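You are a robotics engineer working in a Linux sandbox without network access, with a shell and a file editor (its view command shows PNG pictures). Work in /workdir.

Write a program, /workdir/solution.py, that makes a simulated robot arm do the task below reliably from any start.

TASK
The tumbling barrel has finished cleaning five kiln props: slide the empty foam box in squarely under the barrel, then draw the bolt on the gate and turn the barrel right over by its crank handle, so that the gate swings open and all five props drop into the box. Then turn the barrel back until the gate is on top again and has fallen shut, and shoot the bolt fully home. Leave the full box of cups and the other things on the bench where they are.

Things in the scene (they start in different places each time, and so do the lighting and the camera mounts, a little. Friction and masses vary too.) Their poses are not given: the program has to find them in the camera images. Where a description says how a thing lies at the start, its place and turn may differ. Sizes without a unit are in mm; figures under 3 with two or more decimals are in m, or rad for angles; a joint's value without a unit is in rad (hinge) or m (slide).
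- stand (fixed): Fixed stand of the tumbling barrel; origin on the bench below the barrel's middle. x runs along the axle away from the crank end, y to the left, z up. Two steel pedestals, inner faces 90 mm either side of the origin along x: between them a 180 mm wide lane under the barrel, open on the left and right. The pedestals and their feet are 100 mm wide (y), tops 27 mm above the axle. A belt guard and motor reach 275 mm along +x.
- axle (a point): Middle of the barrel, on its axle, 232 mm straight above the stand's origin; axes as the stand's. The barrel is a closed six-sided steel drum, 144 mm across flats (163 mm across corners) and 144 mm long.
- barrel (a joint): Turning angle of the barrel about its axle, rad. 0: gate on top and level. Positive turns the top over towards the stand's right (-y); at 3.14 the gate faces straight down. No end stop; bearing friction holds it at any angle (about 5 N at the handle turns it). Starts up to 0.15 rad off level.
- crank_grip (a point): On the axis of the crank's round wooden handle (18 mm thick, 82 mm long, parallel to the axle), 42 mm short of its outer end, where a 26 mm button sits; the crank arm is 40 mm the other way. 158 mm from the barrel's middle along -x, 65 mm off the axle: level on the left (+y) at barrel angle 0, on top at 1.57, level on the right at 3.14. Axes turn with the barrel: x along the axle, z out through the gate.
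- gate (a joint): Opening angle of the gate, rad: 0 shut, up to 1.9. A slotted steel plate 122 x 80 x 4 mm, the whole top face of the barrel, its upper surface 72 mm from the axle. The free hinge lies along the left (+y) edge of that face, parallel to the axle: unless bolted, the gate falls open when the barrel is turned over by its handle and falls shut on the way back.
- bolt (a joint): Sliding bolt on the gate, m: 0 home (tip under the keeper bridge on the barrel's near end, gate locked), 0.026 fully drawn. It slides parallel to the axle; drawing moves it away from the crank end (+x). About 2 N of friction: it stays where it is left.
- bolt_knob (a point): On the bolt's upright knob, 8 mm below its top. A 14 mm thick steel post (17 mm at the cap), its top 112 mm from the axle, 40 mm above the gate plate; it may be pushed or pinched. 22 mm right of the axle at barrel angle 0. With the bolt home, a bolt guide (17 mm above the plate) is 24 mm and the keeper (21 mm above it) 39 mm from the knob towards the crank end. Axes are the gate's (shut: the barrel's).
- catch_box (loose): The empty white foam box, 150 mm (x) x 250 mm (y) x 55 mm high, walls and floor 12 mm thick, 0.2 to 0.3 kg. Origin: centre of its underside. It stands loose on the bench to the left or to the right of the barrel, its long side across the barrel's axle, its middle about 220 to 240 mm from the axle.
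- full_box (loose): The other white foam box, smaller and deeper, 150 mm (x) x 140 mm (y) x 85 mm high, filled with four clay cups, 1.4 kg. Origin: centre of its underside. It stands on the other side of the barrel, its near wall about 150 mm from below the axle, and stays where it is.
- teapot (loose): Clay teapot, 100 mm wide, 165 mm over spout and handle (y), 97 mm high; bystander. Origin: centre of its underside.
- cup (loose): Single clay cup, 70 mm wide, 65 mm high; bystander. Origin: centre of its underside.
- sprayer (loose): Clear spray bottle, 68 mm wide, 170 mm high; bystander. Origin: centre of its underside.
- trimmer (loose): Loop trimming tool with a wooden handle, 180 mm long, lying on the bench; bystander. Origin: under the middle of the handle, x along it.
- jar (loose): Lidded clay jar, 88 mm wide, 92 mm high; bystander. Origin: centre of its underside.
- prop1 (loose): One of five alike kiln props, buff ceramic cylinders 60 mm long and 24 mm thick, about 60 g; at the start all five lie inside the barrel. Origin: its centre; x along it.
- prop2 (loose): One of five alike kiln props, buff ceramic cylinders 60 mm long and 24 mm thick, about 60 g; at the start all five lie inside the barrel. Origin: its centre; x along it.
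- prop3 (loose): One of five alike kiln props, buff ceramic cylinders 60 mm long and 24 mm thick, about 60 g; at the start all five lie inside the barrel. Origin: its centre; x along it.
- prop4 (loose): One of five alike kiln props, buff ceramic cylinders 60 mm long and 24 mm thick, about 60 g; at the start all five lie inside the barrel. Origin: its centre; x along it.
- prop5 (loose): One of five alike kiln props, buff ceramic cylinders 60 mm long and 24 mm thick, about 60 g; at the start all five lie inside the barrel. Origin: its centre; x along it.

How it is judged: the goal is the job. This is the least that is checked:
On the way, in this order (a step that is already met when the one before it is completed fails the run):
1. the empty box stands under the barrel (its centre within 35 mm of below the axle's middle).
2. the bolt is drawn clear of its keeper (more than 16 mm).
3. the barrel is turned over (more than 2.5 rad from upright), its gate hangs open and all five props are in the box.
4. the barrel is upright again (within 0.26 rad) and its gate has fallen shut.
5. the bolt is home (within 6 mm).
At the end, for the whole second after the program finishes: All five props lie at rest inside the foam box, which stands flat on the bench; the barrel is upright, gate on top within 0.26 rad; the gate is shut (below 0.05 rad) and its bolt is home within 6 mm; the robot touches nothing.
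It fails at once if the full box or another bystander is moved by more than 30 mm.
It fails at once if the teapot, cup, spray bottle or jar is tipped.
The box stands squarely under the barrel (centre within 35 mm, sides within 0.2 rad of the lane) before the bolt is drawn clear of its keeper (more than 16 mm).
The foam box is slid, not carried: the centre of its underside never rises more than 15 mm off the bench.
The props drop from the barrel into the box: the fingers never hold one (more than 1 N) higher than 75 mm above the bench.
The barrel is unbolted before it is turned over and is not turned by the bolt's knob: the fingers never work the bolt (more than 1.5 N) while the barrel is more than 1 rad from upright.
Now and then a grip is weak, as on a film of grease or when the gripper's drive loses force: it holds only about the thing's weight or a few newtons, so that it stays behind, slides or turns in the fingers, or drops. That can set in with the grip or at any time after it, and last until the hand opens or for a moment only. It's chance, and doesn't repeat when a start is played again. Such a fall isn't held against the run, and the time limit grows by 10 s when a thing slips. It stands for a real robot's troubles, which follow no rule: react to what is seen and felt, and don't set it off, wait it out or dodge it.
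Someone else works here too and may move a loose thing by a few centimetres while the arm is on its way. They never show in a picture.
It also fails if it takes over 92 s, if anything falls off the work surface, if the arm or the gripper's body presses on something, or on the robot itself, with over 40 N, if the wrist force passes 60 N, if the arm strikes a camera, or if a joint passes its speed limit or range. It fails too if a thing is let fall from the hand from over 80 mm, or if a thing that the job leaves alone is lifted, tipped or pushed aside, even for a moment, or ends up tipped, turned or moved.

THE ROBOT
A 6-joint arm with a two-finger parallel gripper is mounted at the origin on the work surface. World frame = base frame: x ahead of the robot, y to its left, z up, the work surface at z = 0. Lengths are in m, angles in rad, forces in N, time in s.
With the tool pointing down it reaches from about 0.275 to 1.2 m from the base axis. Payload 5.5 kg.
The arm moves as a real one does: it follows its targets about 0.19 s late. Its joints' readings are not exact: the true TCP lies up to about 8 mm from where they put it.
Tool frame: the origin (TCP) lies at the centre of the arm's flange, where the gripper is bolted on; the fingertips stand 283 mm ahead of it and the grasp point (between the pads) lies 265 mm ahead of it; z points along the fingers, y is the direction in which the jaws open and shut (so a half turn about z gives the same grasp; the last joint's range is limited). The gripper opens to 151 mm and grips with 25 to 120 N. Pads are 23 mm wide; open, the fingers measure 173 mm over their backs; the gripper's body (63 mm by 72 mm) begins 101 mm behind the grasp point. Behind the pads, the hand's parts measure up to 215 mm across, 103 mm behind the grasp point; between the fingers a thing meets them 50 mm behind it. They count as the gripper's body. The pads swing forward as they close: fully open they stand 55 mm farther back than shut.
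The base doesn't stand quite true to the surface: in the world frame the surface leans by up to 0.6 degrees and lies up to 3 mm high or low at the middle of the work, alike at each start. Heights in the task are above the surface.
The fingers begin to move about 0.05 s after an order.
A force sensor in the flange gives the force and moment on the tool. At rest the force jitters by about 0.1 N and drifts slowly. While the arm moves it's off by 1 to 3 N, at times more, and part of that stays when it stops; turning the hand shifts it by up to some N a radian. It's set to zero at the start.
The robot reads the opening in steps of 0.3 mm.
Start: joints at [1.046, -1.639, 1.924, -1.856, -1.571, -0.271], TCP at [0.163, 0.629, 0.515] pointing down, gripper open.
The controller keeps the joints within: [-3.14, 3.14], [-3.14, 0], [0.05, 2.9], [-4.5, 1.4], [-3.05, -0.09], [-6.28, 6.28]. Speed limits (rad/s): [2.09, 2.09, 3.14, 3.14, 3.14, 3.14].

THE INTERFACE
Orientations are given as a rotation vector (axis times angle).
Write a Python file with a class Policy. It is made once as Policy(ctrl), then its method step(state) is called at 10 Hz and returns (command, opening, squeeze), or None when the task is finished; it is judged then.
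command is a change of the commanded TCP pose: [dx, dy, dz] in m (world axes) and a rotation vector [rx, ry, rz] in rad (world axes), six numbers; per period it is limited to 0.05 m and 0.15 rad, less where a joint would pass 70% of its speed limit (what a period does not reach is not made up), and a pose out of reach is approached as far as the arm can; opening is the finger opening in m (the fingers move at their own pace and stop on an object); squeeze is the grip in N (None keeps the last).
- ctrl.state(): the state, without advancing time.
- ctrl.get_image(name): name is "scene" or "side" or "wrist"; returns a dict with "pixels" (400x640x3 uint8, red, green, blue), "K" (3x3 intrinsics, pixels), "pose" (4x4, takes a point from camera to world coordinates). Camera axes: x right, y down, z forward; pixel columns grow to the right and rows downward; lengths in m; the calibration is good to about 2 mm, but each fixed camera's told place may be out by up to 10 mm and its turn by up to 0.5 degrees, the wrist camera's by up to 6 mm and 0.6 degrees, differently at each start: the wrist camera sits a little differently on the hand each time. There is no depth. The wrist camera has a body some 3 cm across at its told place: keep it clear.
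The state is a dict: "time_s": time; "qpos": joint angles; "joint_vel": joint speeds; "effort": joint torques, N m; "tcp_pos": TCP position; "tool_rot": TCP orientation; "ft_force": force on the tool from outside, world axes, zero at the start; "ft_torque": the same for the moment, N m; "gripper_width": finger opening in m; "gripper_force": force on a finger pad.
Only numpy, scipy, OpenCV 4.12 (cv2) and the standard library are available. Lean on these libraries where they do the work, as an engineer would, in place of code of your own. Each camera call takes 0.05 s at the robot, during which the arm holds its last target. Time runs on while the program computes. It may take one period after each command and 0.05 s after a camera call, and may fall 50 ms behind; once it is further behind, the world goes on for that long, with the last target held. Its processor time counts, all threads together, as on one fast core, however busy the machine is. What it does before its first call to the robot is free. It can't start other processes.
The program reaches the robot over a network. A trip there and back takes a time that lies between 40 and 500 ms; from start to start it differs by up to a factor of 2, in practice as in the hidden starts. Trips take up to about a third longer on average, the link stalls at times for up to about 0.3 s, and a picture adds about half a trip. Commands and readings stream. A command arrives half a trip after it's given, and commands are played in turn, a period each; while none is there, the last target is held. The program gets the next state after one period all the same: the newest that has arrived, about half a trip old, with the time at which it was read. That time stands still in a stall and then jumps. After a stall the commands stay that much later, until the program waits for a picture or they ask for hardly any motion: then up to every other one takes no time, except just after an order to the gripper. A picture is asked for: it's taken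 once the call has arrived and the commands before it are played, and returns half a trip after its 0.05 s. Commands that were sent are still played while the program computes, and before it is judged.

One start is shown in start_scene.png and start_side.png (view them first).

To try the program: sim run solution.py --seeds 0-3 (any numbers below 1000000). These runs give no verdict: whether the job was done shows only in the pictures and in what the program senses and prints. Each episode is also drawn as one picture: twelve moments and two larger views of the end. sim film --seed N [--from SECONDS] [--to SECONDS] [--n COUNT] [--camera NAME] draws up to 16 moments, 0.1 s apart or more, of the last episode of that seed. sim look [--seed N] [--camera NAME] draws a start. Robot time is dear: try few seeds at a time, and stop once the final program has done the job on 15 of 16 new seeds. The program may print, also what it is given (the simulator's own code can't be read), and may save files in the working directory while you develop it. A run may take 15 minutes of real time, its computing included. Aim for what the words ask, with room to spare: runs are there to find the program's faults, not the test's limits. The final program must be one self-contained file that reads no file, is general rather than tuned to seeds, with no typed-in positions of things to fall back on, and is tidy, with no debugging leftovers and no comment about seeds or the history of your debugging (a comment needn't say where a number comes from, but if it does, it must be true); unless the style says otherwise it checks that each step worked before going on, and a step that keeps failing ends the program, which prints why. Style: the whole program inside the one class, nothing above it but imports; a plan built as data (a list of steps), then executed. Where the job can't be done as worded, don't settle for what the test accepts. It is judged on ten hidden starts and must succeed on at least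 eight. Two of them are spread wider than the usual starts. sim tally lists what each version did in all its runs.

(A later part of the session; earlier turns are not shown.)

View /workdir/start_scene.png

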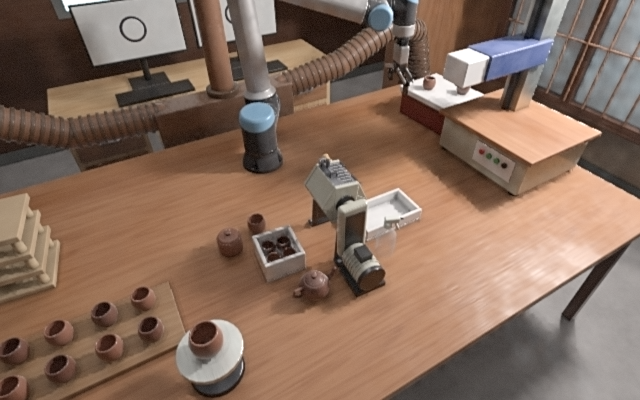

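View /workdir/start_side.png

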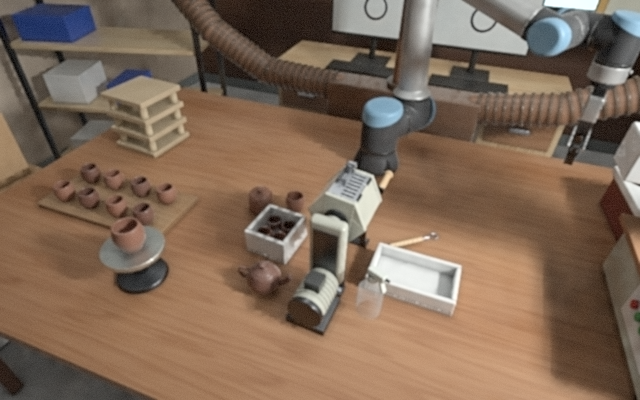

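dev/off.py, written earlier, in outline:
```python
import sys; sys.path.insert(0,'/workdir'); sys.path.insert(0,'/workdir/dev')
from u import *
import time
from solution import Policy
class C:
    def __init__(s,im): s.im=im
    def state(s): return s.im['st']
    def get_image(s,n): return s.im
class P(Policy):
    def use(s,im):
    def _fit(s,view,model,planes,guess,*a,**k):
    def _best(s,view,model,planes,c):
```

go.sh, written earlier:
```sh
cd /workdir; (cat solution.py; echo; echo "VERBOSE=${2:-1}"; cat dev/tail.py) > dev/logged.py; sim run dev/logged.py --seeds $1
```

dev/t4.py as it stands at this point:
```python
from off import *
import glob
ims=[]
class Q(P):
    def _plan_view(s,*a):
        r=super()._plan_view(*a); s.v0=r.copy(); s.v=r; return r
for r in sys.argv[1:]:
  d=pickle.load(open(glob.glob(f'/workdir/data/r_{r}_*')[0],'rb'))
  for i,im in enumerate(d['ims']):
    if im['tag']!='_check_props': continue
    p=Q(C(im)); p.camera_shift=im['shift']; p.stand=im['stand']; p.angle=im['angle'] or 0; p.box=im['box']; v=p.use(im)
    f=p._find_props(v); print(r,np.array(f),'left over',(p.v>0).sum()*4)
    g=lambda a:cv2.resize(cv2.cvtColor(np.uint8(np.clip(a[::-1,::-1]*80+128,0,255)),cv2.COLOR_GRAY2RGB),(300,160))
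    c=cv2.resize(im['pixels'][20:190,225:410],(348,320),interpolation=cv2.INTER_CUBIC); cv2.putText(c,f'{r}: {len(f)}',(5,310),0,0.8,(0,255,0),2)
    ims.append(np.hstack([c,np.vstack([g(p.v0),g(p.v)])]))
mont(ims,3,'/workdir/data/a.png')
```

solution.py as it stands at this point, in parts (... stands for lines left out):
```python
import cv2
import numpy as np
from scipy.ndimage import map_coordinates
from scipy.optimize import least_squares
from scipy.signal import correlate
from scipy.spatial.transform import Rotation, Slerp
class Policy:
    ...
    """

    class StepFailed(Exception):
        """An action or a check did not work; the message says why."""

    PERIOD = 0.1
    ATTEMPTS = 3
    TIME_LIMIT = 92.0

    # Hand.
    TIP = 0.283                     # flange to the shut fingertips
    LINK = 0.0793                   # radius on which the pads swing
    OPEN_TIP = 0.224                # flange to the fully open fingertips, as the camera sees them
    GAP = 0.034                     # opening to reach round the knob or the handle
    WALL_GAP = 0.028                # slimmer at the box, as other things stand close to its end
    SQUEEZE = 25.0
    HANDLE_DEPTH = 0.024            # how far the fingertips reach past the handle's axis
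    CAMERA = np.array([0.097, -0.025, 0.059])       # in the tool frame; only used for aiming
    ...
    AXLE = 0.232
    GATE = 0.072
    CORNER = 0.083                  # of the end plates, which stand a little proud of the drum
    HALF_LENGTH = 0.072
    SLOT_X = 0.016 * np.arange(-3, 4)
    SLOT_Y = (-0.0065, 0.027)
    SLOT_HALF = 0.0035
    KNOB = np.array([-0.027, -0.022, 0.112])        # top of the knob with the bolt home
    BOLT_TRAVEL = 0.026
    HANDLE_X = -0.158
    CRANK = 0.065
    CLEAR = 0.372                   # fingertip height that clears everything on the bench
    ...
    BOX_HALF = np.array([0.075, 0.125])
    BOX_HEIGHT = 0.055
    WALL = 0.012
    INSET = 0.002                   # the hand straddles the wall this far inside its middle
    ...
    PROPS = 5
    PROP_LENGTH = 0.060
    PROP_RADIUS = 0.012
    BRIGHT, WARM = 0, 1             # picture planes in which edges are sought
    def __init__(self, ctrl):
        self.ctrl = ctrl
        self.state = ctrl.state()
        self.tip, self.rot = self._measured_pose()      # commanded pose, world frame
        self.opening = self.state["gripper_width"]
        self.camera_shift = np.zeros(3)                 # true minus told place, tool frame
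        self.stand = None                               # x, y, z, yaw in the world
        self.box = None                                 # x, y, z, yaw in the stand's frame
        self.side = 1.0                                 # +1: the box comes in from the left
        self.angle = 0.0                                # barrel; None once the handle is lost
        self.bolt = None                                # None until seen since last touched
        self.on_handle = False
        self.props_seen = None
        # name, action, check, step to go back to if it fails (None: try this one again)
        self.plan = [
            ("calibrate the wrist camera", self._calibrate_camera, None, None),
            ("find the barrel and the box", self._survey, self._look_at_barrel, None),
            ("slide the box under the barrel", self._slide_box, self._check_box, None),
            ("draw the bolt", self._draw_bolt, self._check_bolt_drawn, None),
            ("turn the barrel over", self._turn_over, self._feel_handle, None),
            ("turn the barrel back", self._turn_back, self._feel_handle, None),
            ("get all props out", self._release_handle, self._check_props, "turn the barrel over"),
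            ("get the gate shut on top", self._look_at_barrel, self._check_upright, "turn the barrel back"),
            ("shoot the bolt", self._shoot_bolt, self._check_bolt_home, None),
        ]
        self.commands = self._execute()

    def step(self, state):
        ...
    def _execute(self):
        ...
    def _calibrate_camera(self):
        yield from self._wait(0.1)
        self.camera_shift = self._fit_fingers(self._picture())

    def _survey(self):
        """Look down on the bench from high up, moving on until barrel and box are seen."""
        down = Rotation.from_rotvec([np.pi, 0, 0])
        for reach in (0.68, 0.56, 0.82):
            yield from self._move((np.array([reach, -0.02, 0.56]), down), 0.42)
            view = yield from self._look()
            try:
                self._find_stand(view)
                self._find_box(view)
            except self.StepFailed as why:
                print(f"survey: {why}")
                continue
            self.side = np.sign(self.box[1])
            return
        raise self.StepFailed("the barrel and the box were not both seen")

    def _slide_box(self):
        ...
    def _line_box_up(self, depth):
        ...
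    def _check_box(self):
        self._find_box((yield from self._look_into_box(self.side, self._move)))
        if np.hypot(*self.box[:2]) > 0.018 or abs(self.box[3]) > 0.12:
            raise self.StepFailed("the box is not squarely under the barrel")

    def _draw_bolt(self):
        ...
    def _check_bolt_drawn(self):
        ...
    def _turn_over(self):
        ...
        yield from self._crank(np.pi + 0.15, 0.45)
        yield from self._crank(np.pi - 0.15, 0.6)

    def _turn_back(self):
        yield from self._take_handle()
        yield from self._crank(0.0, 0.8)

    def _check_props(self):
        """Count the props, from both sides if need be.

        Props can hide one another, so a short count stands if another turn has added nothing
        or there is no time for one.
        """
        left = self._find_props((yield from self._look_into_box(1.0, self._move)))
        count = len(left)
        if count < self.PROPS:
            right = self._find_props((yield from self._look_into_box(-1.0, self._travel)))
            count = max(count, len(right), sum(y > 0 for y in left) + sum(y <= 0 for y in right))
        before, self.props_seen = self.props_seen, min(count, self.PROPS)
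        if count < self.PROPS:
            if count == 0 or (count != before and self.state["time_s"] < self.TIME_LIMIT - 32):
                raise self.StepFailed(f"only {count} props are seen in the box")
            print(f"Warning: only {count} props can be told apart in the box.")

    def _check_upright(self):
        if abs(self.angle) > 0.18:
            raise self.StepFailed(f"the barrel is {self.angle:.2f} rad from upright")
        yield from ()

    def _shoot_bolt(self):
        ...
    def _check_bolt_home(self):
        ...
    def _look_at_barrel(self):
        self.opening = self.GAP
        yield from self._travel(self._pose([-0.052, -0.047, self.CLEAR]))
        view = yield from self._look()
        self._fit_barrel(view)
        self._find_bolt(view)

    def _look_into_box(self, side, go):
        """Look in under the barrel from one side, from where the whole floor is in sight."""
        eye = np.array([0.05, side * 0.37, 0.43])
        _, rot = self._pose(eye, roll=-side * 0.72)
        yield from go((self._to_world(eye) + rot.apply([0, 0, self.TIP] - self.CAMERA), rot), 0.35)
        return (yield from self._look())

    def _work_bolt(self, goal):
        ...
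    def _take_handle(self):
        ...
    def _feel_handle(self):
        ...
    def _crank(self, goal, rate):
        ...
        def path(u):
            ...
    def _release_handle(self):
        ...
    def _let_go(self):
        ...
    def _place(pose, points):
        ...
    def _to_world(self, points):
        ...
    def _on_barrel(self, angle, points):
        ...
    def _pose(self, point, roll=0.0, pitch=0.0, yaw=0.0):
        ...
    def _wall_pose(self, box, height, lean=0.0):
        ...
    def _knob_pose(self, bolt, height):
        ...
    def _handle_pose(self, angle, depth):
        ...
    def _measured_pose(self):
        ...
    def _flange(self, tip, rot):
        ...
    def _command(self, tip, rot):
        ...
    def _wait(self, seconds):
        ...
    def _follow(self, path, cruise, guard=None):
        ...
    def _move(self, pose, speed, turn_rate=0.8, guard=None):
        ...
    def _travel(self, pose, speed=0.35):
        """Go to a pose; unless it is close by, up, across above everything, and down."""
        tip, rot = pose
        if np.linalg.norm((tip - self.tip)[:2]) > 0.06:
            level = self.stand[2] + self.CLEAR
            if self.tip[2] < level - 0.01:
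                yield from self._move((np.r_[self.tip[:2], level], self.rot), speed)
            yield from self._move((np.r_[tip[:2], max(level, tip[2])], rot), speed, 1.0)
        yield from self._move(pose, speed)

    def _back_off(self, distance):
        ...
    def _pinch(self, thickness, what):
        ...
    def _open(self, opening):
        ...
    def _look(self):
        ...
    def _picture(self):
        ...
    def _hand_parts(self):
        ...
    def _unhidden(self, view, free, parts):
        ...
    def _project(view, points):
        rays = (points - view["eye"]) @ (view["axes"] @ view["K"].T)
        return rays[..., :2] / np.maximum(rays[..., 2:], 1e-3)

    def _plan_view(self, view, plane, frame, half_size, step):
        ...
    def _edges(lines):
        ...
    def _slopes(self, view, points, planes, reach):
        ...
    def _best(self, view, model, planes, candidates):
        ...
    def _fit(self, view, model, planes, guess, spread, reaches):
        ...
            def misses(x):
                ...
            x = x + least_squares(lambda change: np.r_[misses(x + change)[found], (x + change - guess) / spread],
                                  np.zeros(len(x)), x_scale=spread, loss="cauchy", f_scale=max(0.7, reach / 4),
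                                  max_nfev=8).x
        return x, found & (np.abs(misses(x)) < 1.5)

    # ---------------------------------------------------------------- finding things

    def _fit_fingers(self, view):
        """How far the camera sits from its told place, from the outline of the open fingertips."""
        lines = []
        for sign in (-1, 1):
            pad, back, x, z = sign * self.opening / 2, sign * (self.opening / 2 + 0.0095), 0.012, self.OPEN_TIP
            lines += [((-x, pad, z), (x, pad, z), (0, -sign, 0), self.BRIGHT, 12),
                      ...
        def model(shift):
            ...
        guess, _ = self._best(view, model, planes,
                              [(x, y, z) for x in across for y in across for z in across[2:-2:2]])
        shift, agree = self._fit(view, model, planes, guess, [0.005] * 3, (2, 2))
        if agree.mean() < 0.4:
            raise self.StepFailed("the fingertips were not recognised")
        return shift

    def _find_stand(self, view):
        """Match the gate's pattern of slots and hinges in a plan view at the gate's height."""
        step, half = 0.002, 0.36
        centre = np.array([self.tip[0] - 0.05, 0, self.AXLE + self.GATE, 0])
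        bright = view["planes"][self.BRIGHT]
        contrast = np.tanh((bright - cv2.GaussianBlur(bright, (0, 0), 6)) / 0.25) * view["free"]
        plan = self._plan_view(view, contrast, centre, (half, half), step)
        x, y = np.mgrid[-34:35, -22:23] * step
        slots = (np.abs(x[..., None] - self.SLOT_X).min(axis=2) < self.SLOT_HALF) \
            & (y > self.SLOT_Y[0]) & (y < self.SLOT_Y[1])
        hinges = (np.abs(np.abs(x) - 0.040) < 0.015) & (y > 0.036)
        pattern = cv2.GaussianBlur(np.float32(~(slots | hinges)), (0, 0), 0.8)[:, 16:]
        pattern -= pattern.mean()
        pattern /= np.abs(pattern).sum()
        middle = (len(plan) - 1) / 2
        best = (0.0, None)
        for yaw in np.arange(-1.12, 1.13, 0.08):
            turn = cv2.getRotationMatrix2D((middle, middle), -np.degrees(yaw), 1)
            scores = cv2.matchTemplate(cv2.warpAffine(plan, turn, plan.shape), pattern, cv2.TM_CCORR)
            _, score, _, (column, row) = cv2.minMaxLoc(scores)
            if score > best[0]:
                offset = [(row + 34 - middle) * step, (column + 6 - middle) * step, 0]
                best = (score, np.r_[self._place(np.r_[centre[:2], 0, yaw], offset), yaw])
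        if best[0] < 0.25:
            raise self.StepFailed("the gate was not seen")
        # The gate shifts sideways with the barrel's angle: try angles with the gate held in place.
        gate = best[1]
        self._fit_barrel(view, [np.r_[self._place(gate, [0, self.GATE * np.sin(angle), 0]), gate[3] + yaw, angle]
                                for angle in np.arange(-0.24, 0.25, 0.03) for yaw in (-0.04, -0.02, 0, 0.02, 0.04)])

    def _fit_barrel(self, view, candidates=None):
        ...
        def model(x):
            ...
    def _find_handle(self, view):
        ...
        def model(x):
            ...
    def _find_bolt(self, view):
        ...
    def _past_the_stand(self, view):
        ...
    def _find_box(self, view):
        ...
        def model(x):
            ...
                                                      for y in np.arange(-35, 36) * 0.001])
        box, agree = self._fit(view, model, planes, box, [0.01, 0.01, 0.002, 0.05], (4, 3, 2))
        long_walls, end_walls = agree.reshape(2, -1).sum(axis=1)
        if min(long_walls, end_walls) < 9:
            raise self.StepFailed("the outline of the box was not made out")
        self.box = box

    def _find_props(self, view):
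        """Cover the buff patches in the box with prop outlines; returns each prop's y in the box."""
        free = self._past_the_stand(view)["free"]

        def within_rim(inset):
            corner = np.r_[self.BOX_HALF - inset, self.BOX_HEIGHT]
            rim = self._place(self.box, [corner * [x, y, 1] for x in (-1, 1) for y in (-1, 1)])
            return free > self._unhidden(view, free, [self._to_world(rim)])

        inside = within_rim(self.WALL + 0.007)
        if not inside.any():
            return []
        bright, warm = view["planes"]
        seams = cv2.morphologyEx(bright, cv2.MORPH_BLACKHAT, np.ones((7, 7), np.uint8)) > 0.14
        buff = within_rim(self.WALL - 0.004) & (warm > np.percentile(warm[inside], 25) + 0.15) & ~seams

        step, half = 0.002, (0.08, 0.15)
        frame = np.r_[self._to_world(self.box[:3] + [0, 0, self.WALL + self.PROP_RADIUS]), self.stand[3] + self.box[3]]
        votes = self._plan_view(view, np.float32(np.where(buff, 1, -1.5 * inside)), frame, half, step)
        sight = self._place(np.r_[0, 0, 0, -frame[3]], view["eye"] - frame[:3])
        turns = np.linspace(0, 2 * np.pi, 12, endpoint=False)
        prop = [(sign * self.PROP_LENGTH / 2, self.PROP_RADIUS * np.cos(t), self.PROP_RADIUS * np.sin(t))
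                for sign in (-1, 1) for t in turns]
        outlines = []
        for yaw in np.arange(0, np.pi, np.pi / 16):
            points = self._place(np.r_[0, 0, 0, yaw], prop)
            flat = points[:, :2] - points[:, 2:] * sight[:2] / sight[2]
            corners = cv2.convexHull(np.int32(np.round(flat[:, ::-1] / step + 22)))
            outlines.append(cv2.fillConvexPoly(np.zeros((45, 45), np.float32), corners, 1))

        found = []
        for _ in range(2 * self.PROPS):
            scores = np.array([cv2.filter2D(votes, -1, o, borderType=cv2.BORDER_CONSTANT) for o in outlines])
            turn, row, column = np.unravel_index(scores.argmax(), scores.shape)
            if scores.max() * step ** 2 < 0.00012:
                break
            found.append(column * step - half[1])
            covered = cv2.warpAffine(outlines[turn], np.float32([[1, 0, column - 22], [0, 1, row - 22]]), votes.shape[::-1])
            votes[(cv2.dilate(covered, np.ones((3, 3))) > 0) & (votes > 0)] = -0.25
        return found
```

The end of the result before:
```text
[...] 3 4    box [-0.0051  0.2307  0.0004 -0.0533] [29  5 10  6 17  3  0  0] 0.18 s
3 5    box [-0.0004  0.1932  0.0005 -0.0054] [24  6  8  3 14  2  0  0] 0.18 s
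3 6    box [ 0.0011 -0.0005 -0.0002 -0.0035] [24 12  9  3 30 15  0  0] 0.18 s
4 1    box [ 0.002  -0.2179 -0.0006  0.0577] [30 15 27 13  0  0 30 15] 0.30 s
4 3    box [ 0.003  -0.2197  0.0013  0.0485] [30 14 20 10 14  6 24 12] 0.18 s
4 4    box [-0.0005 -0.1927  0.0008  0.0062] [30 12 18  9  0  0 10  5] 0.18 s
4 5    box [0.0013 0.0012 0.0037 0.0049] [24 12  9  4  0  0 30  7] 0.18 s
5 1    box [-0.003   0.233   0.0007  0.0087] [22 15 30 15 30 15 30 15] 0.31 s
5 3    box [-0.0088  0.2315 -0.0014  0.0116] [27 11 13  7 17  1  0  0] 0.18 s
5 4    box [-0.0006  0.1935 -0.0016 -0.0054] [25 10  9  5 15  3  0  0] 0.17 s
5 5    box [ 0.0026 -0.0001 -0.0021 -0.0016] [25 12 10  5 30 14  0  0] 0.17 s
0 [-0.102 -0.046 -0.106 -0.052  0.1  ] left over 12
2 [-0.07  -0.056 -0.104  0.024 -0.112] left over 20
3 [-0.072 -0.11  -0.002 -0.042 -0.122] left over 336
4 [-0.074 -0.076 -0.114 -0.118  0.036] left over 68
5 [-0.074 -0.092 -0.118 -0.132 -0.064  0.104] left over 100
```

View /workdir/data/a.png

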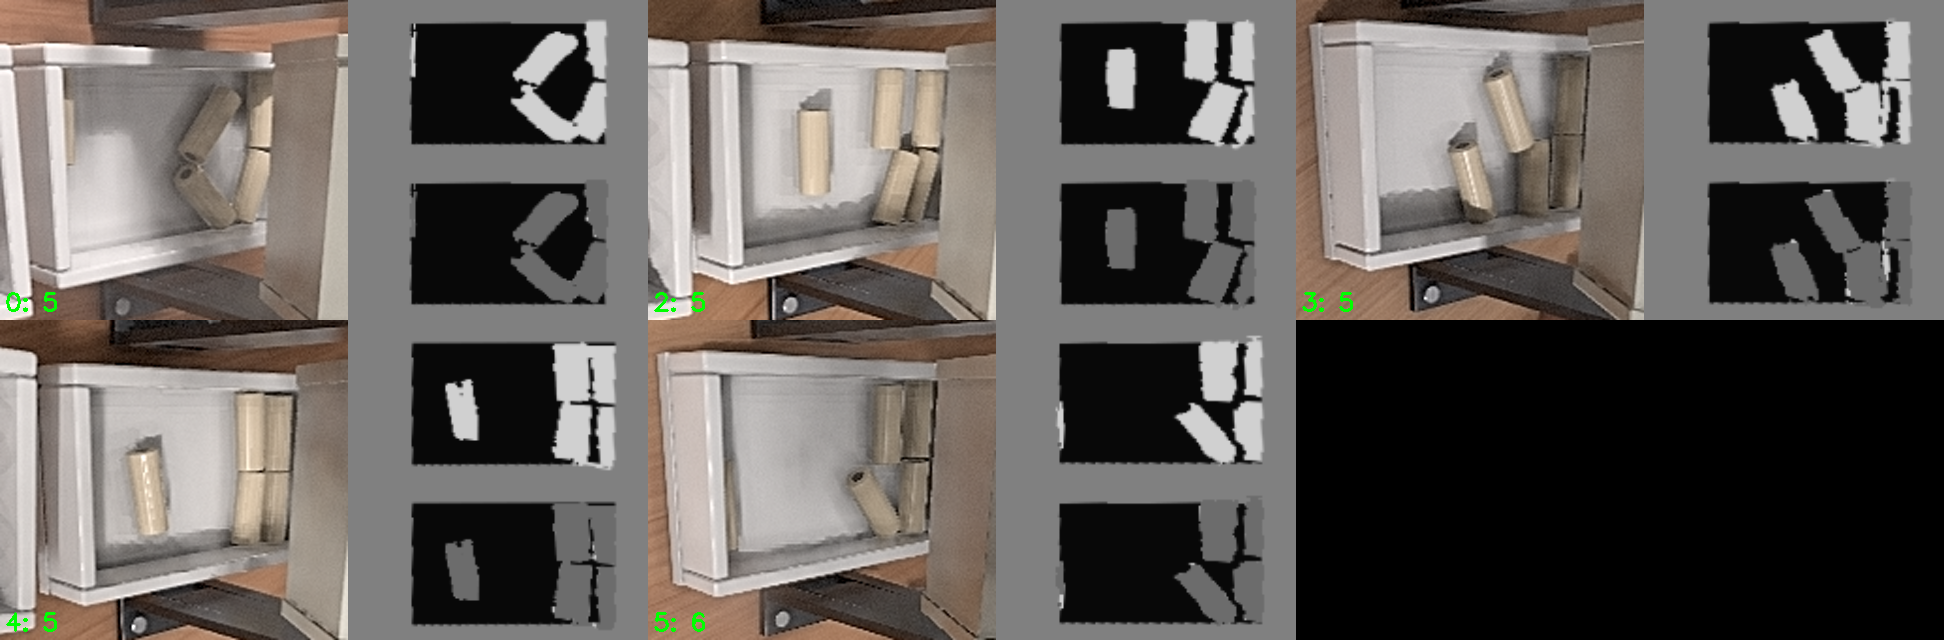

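```bash
cd /workdir; python3 - <<'E'
s=open('solution.py').read()
i=s.index("        found = []\n")
s=s[:i]+'''        def with_one_more(props):
            """The props (y, pixels covered), and the outline that explains most of the rest, if any does."""
            rest = votes.copy()
            for _, covered in props:
                rest[covered & (votes > 0)] = -0.25
            scores = np.array([cv2.filter2D(rest, -1, o, borderType=cv2.BORDER_CONSTANT) for o in outlines])
            if scores.max() * step ** 2 < 0.00012:
                return props
            turn, row, column = np.unravel_index(scores.argmax(), scores.shape)
            shift = np.float32([[1, 0, column - 22], [0, 1, row - 22]])
            covered = cv2.dilate(cv2.warpAffine(outlines[turn], shift, votes.shape[::-1]), np.ones((3, 3)))
            return props + [(column * step - half[1], covered > 0)]

        props = []
        for _ in range(self.PROPS + 2):
            props = with_one_more(props)
        for _ in range(2 * len(props)):         # place each afresh among the others
            props = with_one_more(props[1:])
        return [y for y, _ in props]
'''
open('solution.py','w').write(s)
E
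cd dev; python3 t4.py 0 2 3 4 5; bash go.sh 51-52 0; bash go.sh 26 0;  bash go.sh 64 0
```

```text
0 [-0.104 -0.046 -0.106 -0.052  0.1  ] left over 6040
2 [-0.07  -0.056 -0.104  0.024 -0.112] left over 7604
3 [-0.074 -0.11  -0.002 -0.042 -0.122] left over 8104
4 [-0.074 -0.076 -0.114 -0.118  0.036] left over 7876
5 [-0.112 -0.118 -0.066  0.104 -0.074] left over 6588
seed 51: ran (60.48 s, 2.3 s of it while the program computed)
  peaks (forces smoothed over 0.04 s; joint_speed as a share of its limit): {'wrist_N': 24.11, 'joint_speed': 0.41}
  printed:
       3.8 _find_box [ 0.008   0.2267 -0.0012  0.0538]
       5.6 _find_bolt (array([ 0.5994,  0.0249, -0.0025,  0.4167]), 0.082, -0.0005)
       9.2 _find_box [ 0.0055  0.2209 -0.0039  0.045 ]
       13.0 _find_box [-0.0006  0.1936 -0.004   0.0033]
       20.2 _find_box [ 0.001   0.003  -0.0034  0.0033]
       28.5 _find_bolt (array([ 0.5995,  0.0246, -0.002 ,  0.4146]), 0.067, 0.0245)
       48.9 _find_props [-0.104 -0.05  -0.1    0.022 -0.1  ]
       52.8 _find_bolt (array([ 0.5994,  0.0247, -0.0023,  0.4152]), 0.037, 0.024)
       58.9 _find_bolt (array([ 0.5994,  0.0247, -0.0026,  0.4154]), 0.026, 0.0)
    Done: 5 props seen in the box, the barrel is shut and bolted.
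    /workdir/data/r_7_0799.pkl
seed 52: ran (59.77 s, 2.44 s of it while the program computed)
  peaks (forces smoothed over 0.04 s; joint_speed as a share of its limit): {'wrist_N': 25.4, 'joint_speed': 0.39}
  printed:
       3.6 _find_box [-0.0057 -0.2204  0.0009 -0.0937]
       5.4 _find_bolt (array([ 0.619 ,  0.0032, -0.0036, -0.5031]), -0.118, 0.0)
       8.6 _find_box [-0.0035 -0.2187 -0.0004 -0.0949]
       12.3 _find_box [ 0.0004 -0.1932  0.0004  0.0019]
       19.5 _find_box [ 0.0007 -0.0007  0.0033  0.0046]
       28.1 _find_bolt (array([ 0.6191,  0.003 , -0.0027, -0.5021]), -0.125, 0.0245)
       48.3 _find_props [-0.072 -0.07   0.082 -0.116 -0.112]
       52.2 _find_bolt (array([ 0.6191,  0.0031, -0.0029, -0.5008]), 0.003, 0.025)
       58.2 _find_bolt (array([ 0.6191,  0.0031, -0.0031, -0.5004]), -0.002, 0.0005)
    Done: 5 props seen in the box, the barrel is shut and bolted.
    /workdir/data/r_6_5029.pkl
seed 51 drawn, picture: /workdir/pics/film_12_51.png
seed 52 drawn, picture: /workdir/pics/film_12_52.png
2 run
seed 26: stopped at 92.01 s: out of time (92.01 s, 7.42 s of it while the program computed)
  peaks (forces smoothed over 0.04 s; joint_speed as a share of its limit): {'wrist_N': 27.84, 'joint_speed': 0.44}
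  printed:
       6.4 _find_box [-0.0048 -0.2205 -0.0008 -0.008 ]
       8.3 _find_bolt (array([ 0.5888, -0.0377, -0.0046, -0.4726]), 0.04, 0.0)
       11.6 _find_box [ 0.0003 -0.2204 -0.0002 -0.0092]
       15.4 _find_box [ 0.0008 -0.193   0.0006 -0.0026]
       22.7 _find_box [ 0.0019  0.0011  0.0026 -0.0011]
       30.9 _find_bolt (array([ 0.5886, -0.0373, -0.0051, -0.4745]), 0.036, 0.0245)
       51.0 _find_props [-0.066 -0.084 -0.12  -0.126]
       56.8 _find_props [-0.082 -0.086]
    get all props out, attempt 1: only 4 props are seen in the box
       80.4 _find_props [-0.066 -0.084 -0.12  -0.126]
       86.0 _find_props [-0.082 -0.086]
    Warning: only 4 props can be told apart in the box.
       89.7 _find_bolt (array([ 0.5889, -0.0373, -0.005 , -0.4739]), -0.045, 0.0245)
    /workdir/data/r_8_4433.pkl
seed 26 drawn, picture: /workdir/pics/film_13_26.png
1 run
seed 64: ran (61.65 s, 3.61 s of it while the program computed)
  peaks (forces smoothed over 0.04 s; joint_speed as a share of its limit): {'wrist_N': 23.56, 'joint_speed': 0.42}
  printed:
       4.7 _find_box [0.0075 0.2219 0.0019 0.0265]
       6.5 _find_bolt (array([ 0.6505,  0.0767, -0.0022,  0.3837]), -0.129, 0.0)
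       10.1 _find_box [ 0.0091  0.2186 -0.0038  0.0242]
       13.9 _find_box [ 0.0006  0.1931 -0.0029  0.0059]
       21.1 _find_box [-0.0015  0.0018 -0.0038 -0.0003]
       29.2 _find_bolt (array([ 0.6507,  0.0763, -0.0021,  0.38  ]), -0.137, 0.024)
       49.9 _find_props [-0.064 -0.07  -0.112 -0.116  0.028]
       53.9 _find_bolt (array([ 0.6507,  0.0764, -0.0017,  0.3842]), 0.029, 0.024)
       60.0 _find_bolt (array([ 0.6508,  0.0763, -0.0018,  0.3847]), 0.021, 0.0)
    Done: 5 props seen in the box, the barrel is shut and bolted.
    /workdir/data/r_9_0730.pkl
seed 64 drawn, picture: /workdir/pics/film_14_64.png
1 run
```

```bash
cd /workdir/dev; python3 t4.py 6 7 8 9; python3 - <<'E'
from off import *
import glob
d=pickle.load(open(glob.glob('/workdir/data/r_8_*')[0],'rb'))
I=[i['pixels'] for i in d['ims'] if i['tag']=='_check_props']
mont([cv2.resize(i[0:240,160:480],None,fx=3,fy=3,interpolation=cv2.INTER_CUBIC) for i in I[:2]],2,'../data/b.png')
E
```

View /workdir/data/a.png

View /workdir/data/b.png

```text
6 [-0.072 -0.07   0.082 -0.116 -0.112] left over 6828
7 [-0.104 -0.05  -0.1    0.022 -0.1  ] left over 8556
8 [-0.066 -0.084 -0.12  -0.126] left over 5932
8 [-0.082 -0.086] left over 3824
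8 [-0.066 -0.084 -0.12  -0.126] left over 5940
8 [-0.082 -0.086] left over 3840
9 [-0.064 -0.07  -0.112 -0.116  0.028] left over 8584
```

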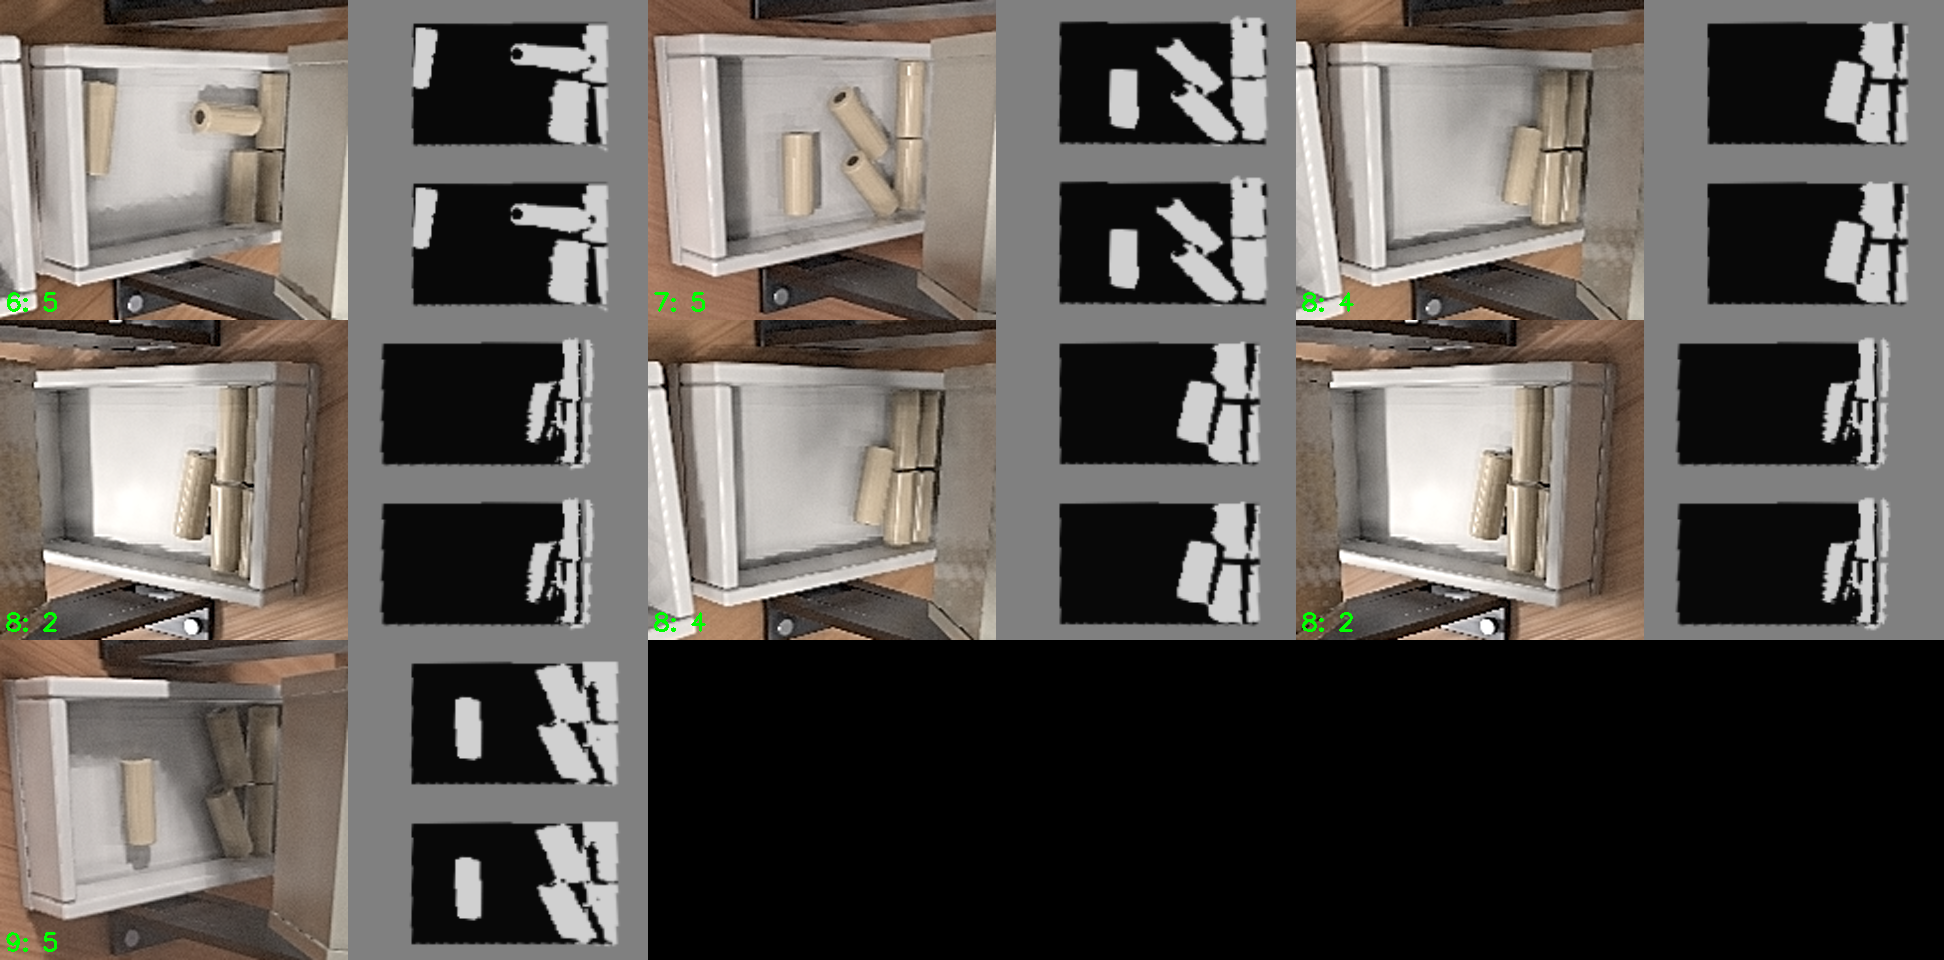

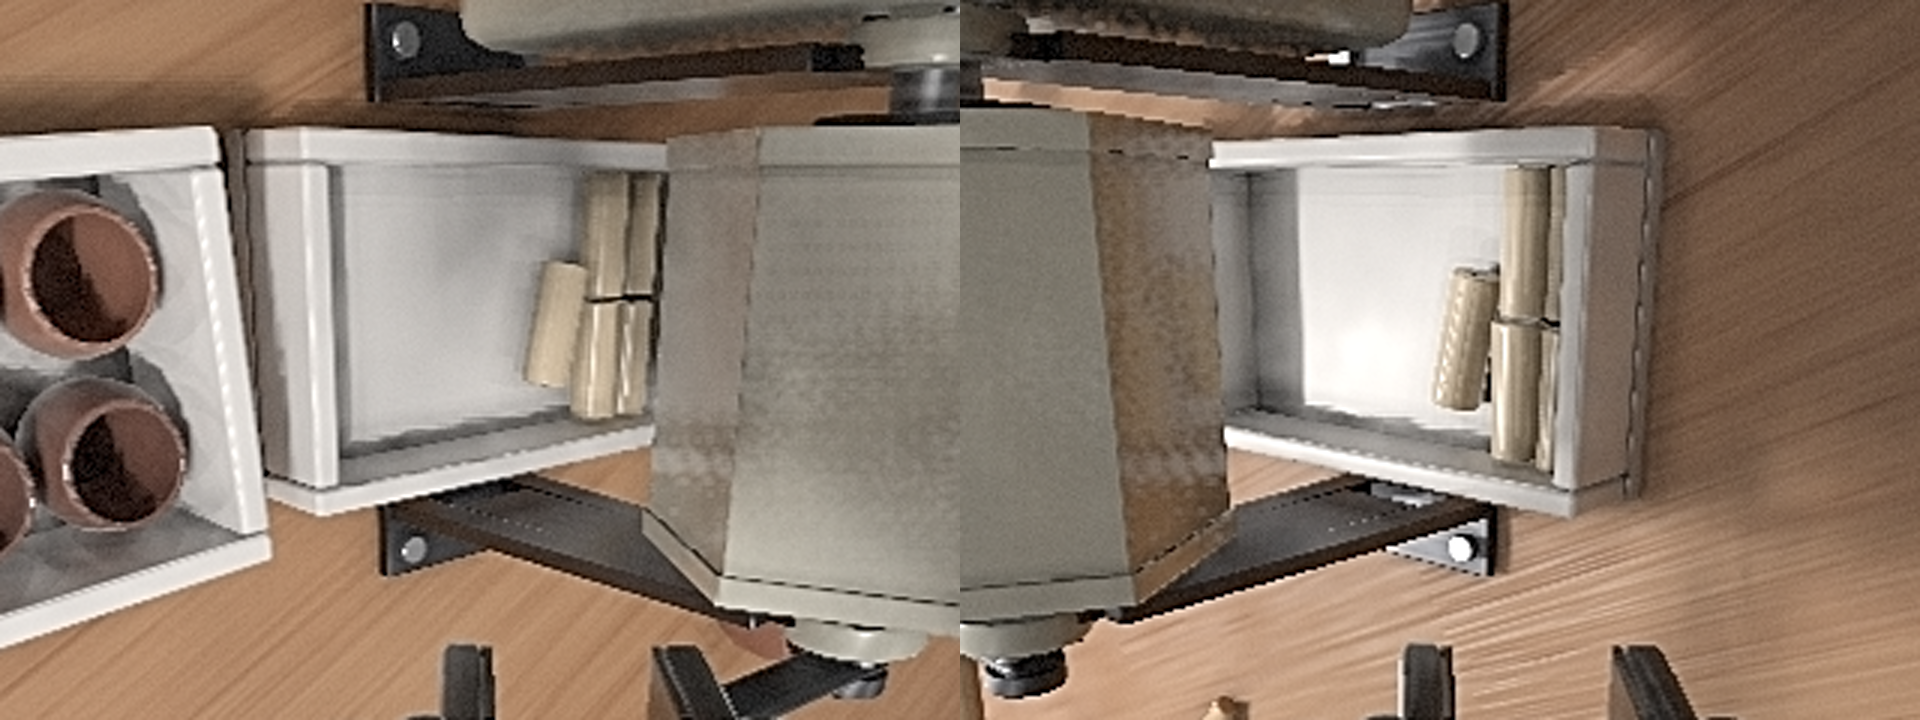

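```bash
cd /workdir; python3 - <<'E'
s=open('solution.py').read()
def between(a,b,new):
    global s
    i=s.index(a); j=s.index(b,i); s=s[:i]+new+s[j:]
def rep(a,b):
    global s
    assert s.count(a)==1,a
    s=s.replace(a,b)
between("    def _check_props(","    def _check_upright",'''    def _check_props(self):
        """Count the props in the box.

        They can hide one another, so a short count stands, with a warning, if another turn has
        added nothing or there is no time for one.
        """
        count = self._count_props((yield from self._look_into_box(1.0)))
        before, self.props_seen = self.props_seen, count
        if count < self.PROPS:
            time_to_repeat = self.state["time_s"] < self.TIME_LIMIT - self.TURN_AND_FINISH
            if count == 0 or (count > before and time_to_repeat):
                raise self.StepFailed(f"only {count} props are seen in the box")
            print(f"Warning: only {count} props can be told apart in the box.")

''')
rep("self.props_seen = None","self.props_seen = 0")
rep("    TIME_LIMIT = 92.0\n","    TIME_LIMIT = 92.0\n    TURN_AND_FINISH = 36.0          # time for one more turn of the barrel and the bolting\n")
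rep("self._look_into_box(self.side, self._move)","self._look_into_box(self.side)")
rep("def _look_into_box(self, side, go):","def _look_into_box(self, side):")
rep("[0.05, side * 0.37, 0.43]","[0.05, side * 0.32, 0.365]")
rep("roll=-side * 0.72","roll=-side * 0.5")
rep("yield from go((","yield from self._move((")
rep('''    def _find_props(self, view):
        """Cover the buff patches in the box with prop outlines; returns each prop's y in the box."""''','''    def _count_props(self, view):
        """How many prop outlines it takes to cover the buff patches in the box."""''')
rep("            return []\n","            return 0\n")
rep('''"""The props (y, pixels covered), and the outline that explains most of the rest, if any does."""''','''"""The props' masks, plus the outline that explains most of the rest, if any does."""''')
rep("for _, covered in props:","for covered in props:")
rep("props + [(column * step - half[1], covered > 0)]","props + [covered > 0]")
rep("return [y for y, _ in props]","return len(props)")
rep("        self.ctrl = ctrl\n","        cv2.setNumThreads(1)\n        self.ctrl = ctrl\n")
rep('''        rays = (points - view["eye"]) @ (view["axes"] @ view["K"].T)
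        return rays[..., :2] / np.maximum(rays[..., 2:], 1e-3)''','''        rays = cv2.transform((points - view["eye"]).reshape(-1, 1, 3), view["K"] @ view["axes"].T).reshape(points.shape)
        return rays[..., :2] / np.maximum(rays[..., 2:], 1e-3)''')
open('solution.py','w').write(s)
t=open('dev/tail.py').read().replace('_find_props','_count_props'); open('dev/tail.py','w').write(t)
t=open('dev/t4.py').read().replace("f=p._find_props(v); print(r,np.array(f),'left over',(p.v>0).sum()*4)","f=p._count_props(v); print(f'{r}:{f}',end=' ')").replace("{len(f)}","{f}").replace("np.vstack([g(p.v0),g(p.v)])","np.vstack([g(p.v0),0*g(p.v)])"); open('dev/t4.py','w').write(t)
E
cd dev; cat > prof.py <<'E'
from off import *
import glob
d=pickle.load(open(glob.glob('/workdir/data/r_8_*')[0],'rb'))
for i,fs in [(0,['_fit_fingers']),(1,['_find_stand','_find_box']),(2,['_fit_barrel','_find_bolt']),(7,['_count_props'])]:
    im=d['ims'][i]; p=P(C(im)); p.camera_shift=im['shift']; p.stand=im['stand']; p.angle=im['angle']; p.box=im['box']; v=p.use(im)
    for f in fs:
        t=time.process_time(); w=time.time(); getattr(p,f)(v); print(f,round(time.process_time()-t,3),round(time.time()-w,3))
E
python3 prof.py; bash go.sh 26 0; bash go.sh 100-102 0
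```

```text
_fit_fingers 1.084 1.099
_find_stand 0.133 0.133
_find_box 0.179 0.179
_fit_barrel 0.143 0.143
_find_bolt 0.003 0.003
_count_props 1.674 1.68
seed 26: ran (66.55 s, 2.8 s of it while the program computed)
  peaks (forces smoothed over 0.04 s; joint_speed as a share of its limit): {'wrist_N': 26.79, 'joint_speed': 0.38}
  printed:
       3.6 _find_box [-0.0048 -0.2206 -0.0007 -0.0081]
       5.5 _find_bolt (array([ 0.5888, -0.0377, -0.0046, -0.4728]), 0.04, 0.0)
       8.7 _find_box [ 0.0003 -0.2204 -0.0002 -0.0094]
    slide the box under the barrel, attempt 1: the hand met a resistance of 21 N
       14.0 _find_box [ 0.0009 -0.207   0.0006 -0.0091]
       14.9 _find_box [ 0.0009 -0.2072  0.0001 -0.0102]
       18.5 _find_box [ 0.0009 -0.193   0.0008 -0.0031]
       25.5 _find_box [ 0.0025  0.0003  0.0025 -0.0018]
       28.6 _find_bolt (array([ 0.589 , -0.0373, -0.0048, -0.4741]), 0.04, 0.0)
       34.6 _find_bolt (array([ 0.5887, -0.0374, -0.0048, -0.4749]), 0.031, 0.025)
       54.8 _count_props 5
       58.7 _find_bolt (array([ 0.5889, -0.0374, -0.0052, -0.4747]), -0.037, 0.025)
       64.9 _find_bolt (array([ 0.5888, -0.0375, -0.0049, -0.474 ]), -0.045, 0.0)
    Done: 5 props seen in the box, the barrel is shut and bolted.
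    /workdir/data/r_10_4433.pkl
seed 26 drawn, picture: /workdir/pics/film_15_26.png
1 run
seed 100: ran (83.08 s, 3.08 s of it while the program computed)
  peaks (forces smoothed over 0.04 s; joint_speed as a share of its limit): {'wrist_N': 20.28, 'joint_speed': 0.36}
  printed:
       3.7 _find_box [ 0.0116  0.2306 -0.0014  0.0815]
       5.4 _find_bolt (array([ 0.6699, -0.0307, -0.0028, -0.0033]), 0.018, 0.0)
       8.9 _find_box [ 0.0085  0.2294 -0.0014  0.0837]
       12.8 _find_box [-0.0005  0.1934 -0.0006 -0.0017]
       19.7 _find_box [-0.0007  0.0001 -0.0019 -0.0035]
       28.0 _find_bolt (array([ 0.6698, -0.0306, -0.0028, -0.0019]), 0.014, 0.0245)
       48.5 _count_props 4
    get all props out, attempt 1: only 4 props are seen in the box
       71.3 _count_props 4
    Warning: only 4 props can be told apart in the box.
       75.2 _find_bolt (array([ 0.6699, -0.0306, -0.0027, -0.0017]), 0.005, 0.0245)
       81.5 _find_bolt (array([ 0.6699, -0.0307, -0.0025, -0.0024]), 0.0, 0.0005)
    Done: 4 props seen in the box, the barrel is shut and bolted.
    /workdir/data/r_13_3171.pkl
seed 101: ran (60.67 s, 2.4 s of it while the program computed)
  peaks (forces smoothed over 0.04 s; joint_speed as a share of its limit): {'wrist_N': 20.98, 'joint_speed': 0.39}
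  printed:
       3.5 _find_box [ 0.0123 -0.2334  0.0003 -0.0203]
       5.3 _find_bolt (array([ 0.5963, -0.0118, -0.0041,  0.049 ]), -0.136, 0.0)
       8.5 _find_box [ 0.0126 -0.2329 -0.0006 -0.0237]
       12.6 _find_box [-0.0008 -0.1931  0.0002  0.0062]
       19.6 _find_box [-0.0006 -0.      0.001   0.0092]
       28.1 _find_bolt (array([ 0.5962, -0.0116, -0.0045,  0.0485]), -0.143, 0.024)
       48.9 _count_props 5
       52.9 _find_bolt (array([ 0.5963, -0.0116, -0.0046,  0.0465]), -0.008, 0.0245)
       59.1 _find_bolt (array([ 0.5963, -0.0117, -0.0043,  0.047 ]), -0.019, 0.0)
    Done: 5 props seen in the box, the barrel is shut and bolted.
    /workdir/data/r_11_2412.pkl
seed 102: ran (83.36 s, 3.24 s of it while the program computed)
  peaks (forces smoothed over 0.04 s; joint_speed as a share of its limit): {'wrist_N': 24.56, 'joint_speed': 0.42}
  printed:
       3.6 _find_box [ 0.0176 -0.2352  0.0037  0.0259]
       5.7 _find_bolt (array([ 0.5385,  0.0881, -0.004 , -0.2083]), 0.009, 0.0)
       9.0 _find_box [ 0.0125 -0.2312 -0.0012  0.0126]
       12.9 _find_box [-0.0006 -0.1935 -0.0006  0.0036]
       20.0 _find_box [0.0008 0.001  0.0005 0.007 ]
       28.4 _find_bolt (array([ 0.5384,  0.0879, -0.0038, -0.2081]), 0.003, 0.025)
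       49.0 _count_props 4
    get all props out, attempt 1: only 4 props are seen in the box
       71.8 _count_props 4
    Warning: only 4 props can be told apart in the box.
       75.7 _find_bolt (array([ 0.5385,  0.088 , -0.0036, -0.2077]), 0.002, 0.025)
       81.9 _find_bolt (array([ 0.5384,  0.0878, -0.0035, -0.2075]), -0.003, 0.0)
    Done: 4 props seen in the box, the barrel is shut and bolted.
    /workdir/data/r_12_1790.pkl
seed 100 drawn, picture: /workdir/pics/film_18_100.png
seed 101 drawn, picture: /workdir/pics/film_18_101.png
seed 102 drawn, picture: /workdir/pics/film_18_102.png
3 run
```

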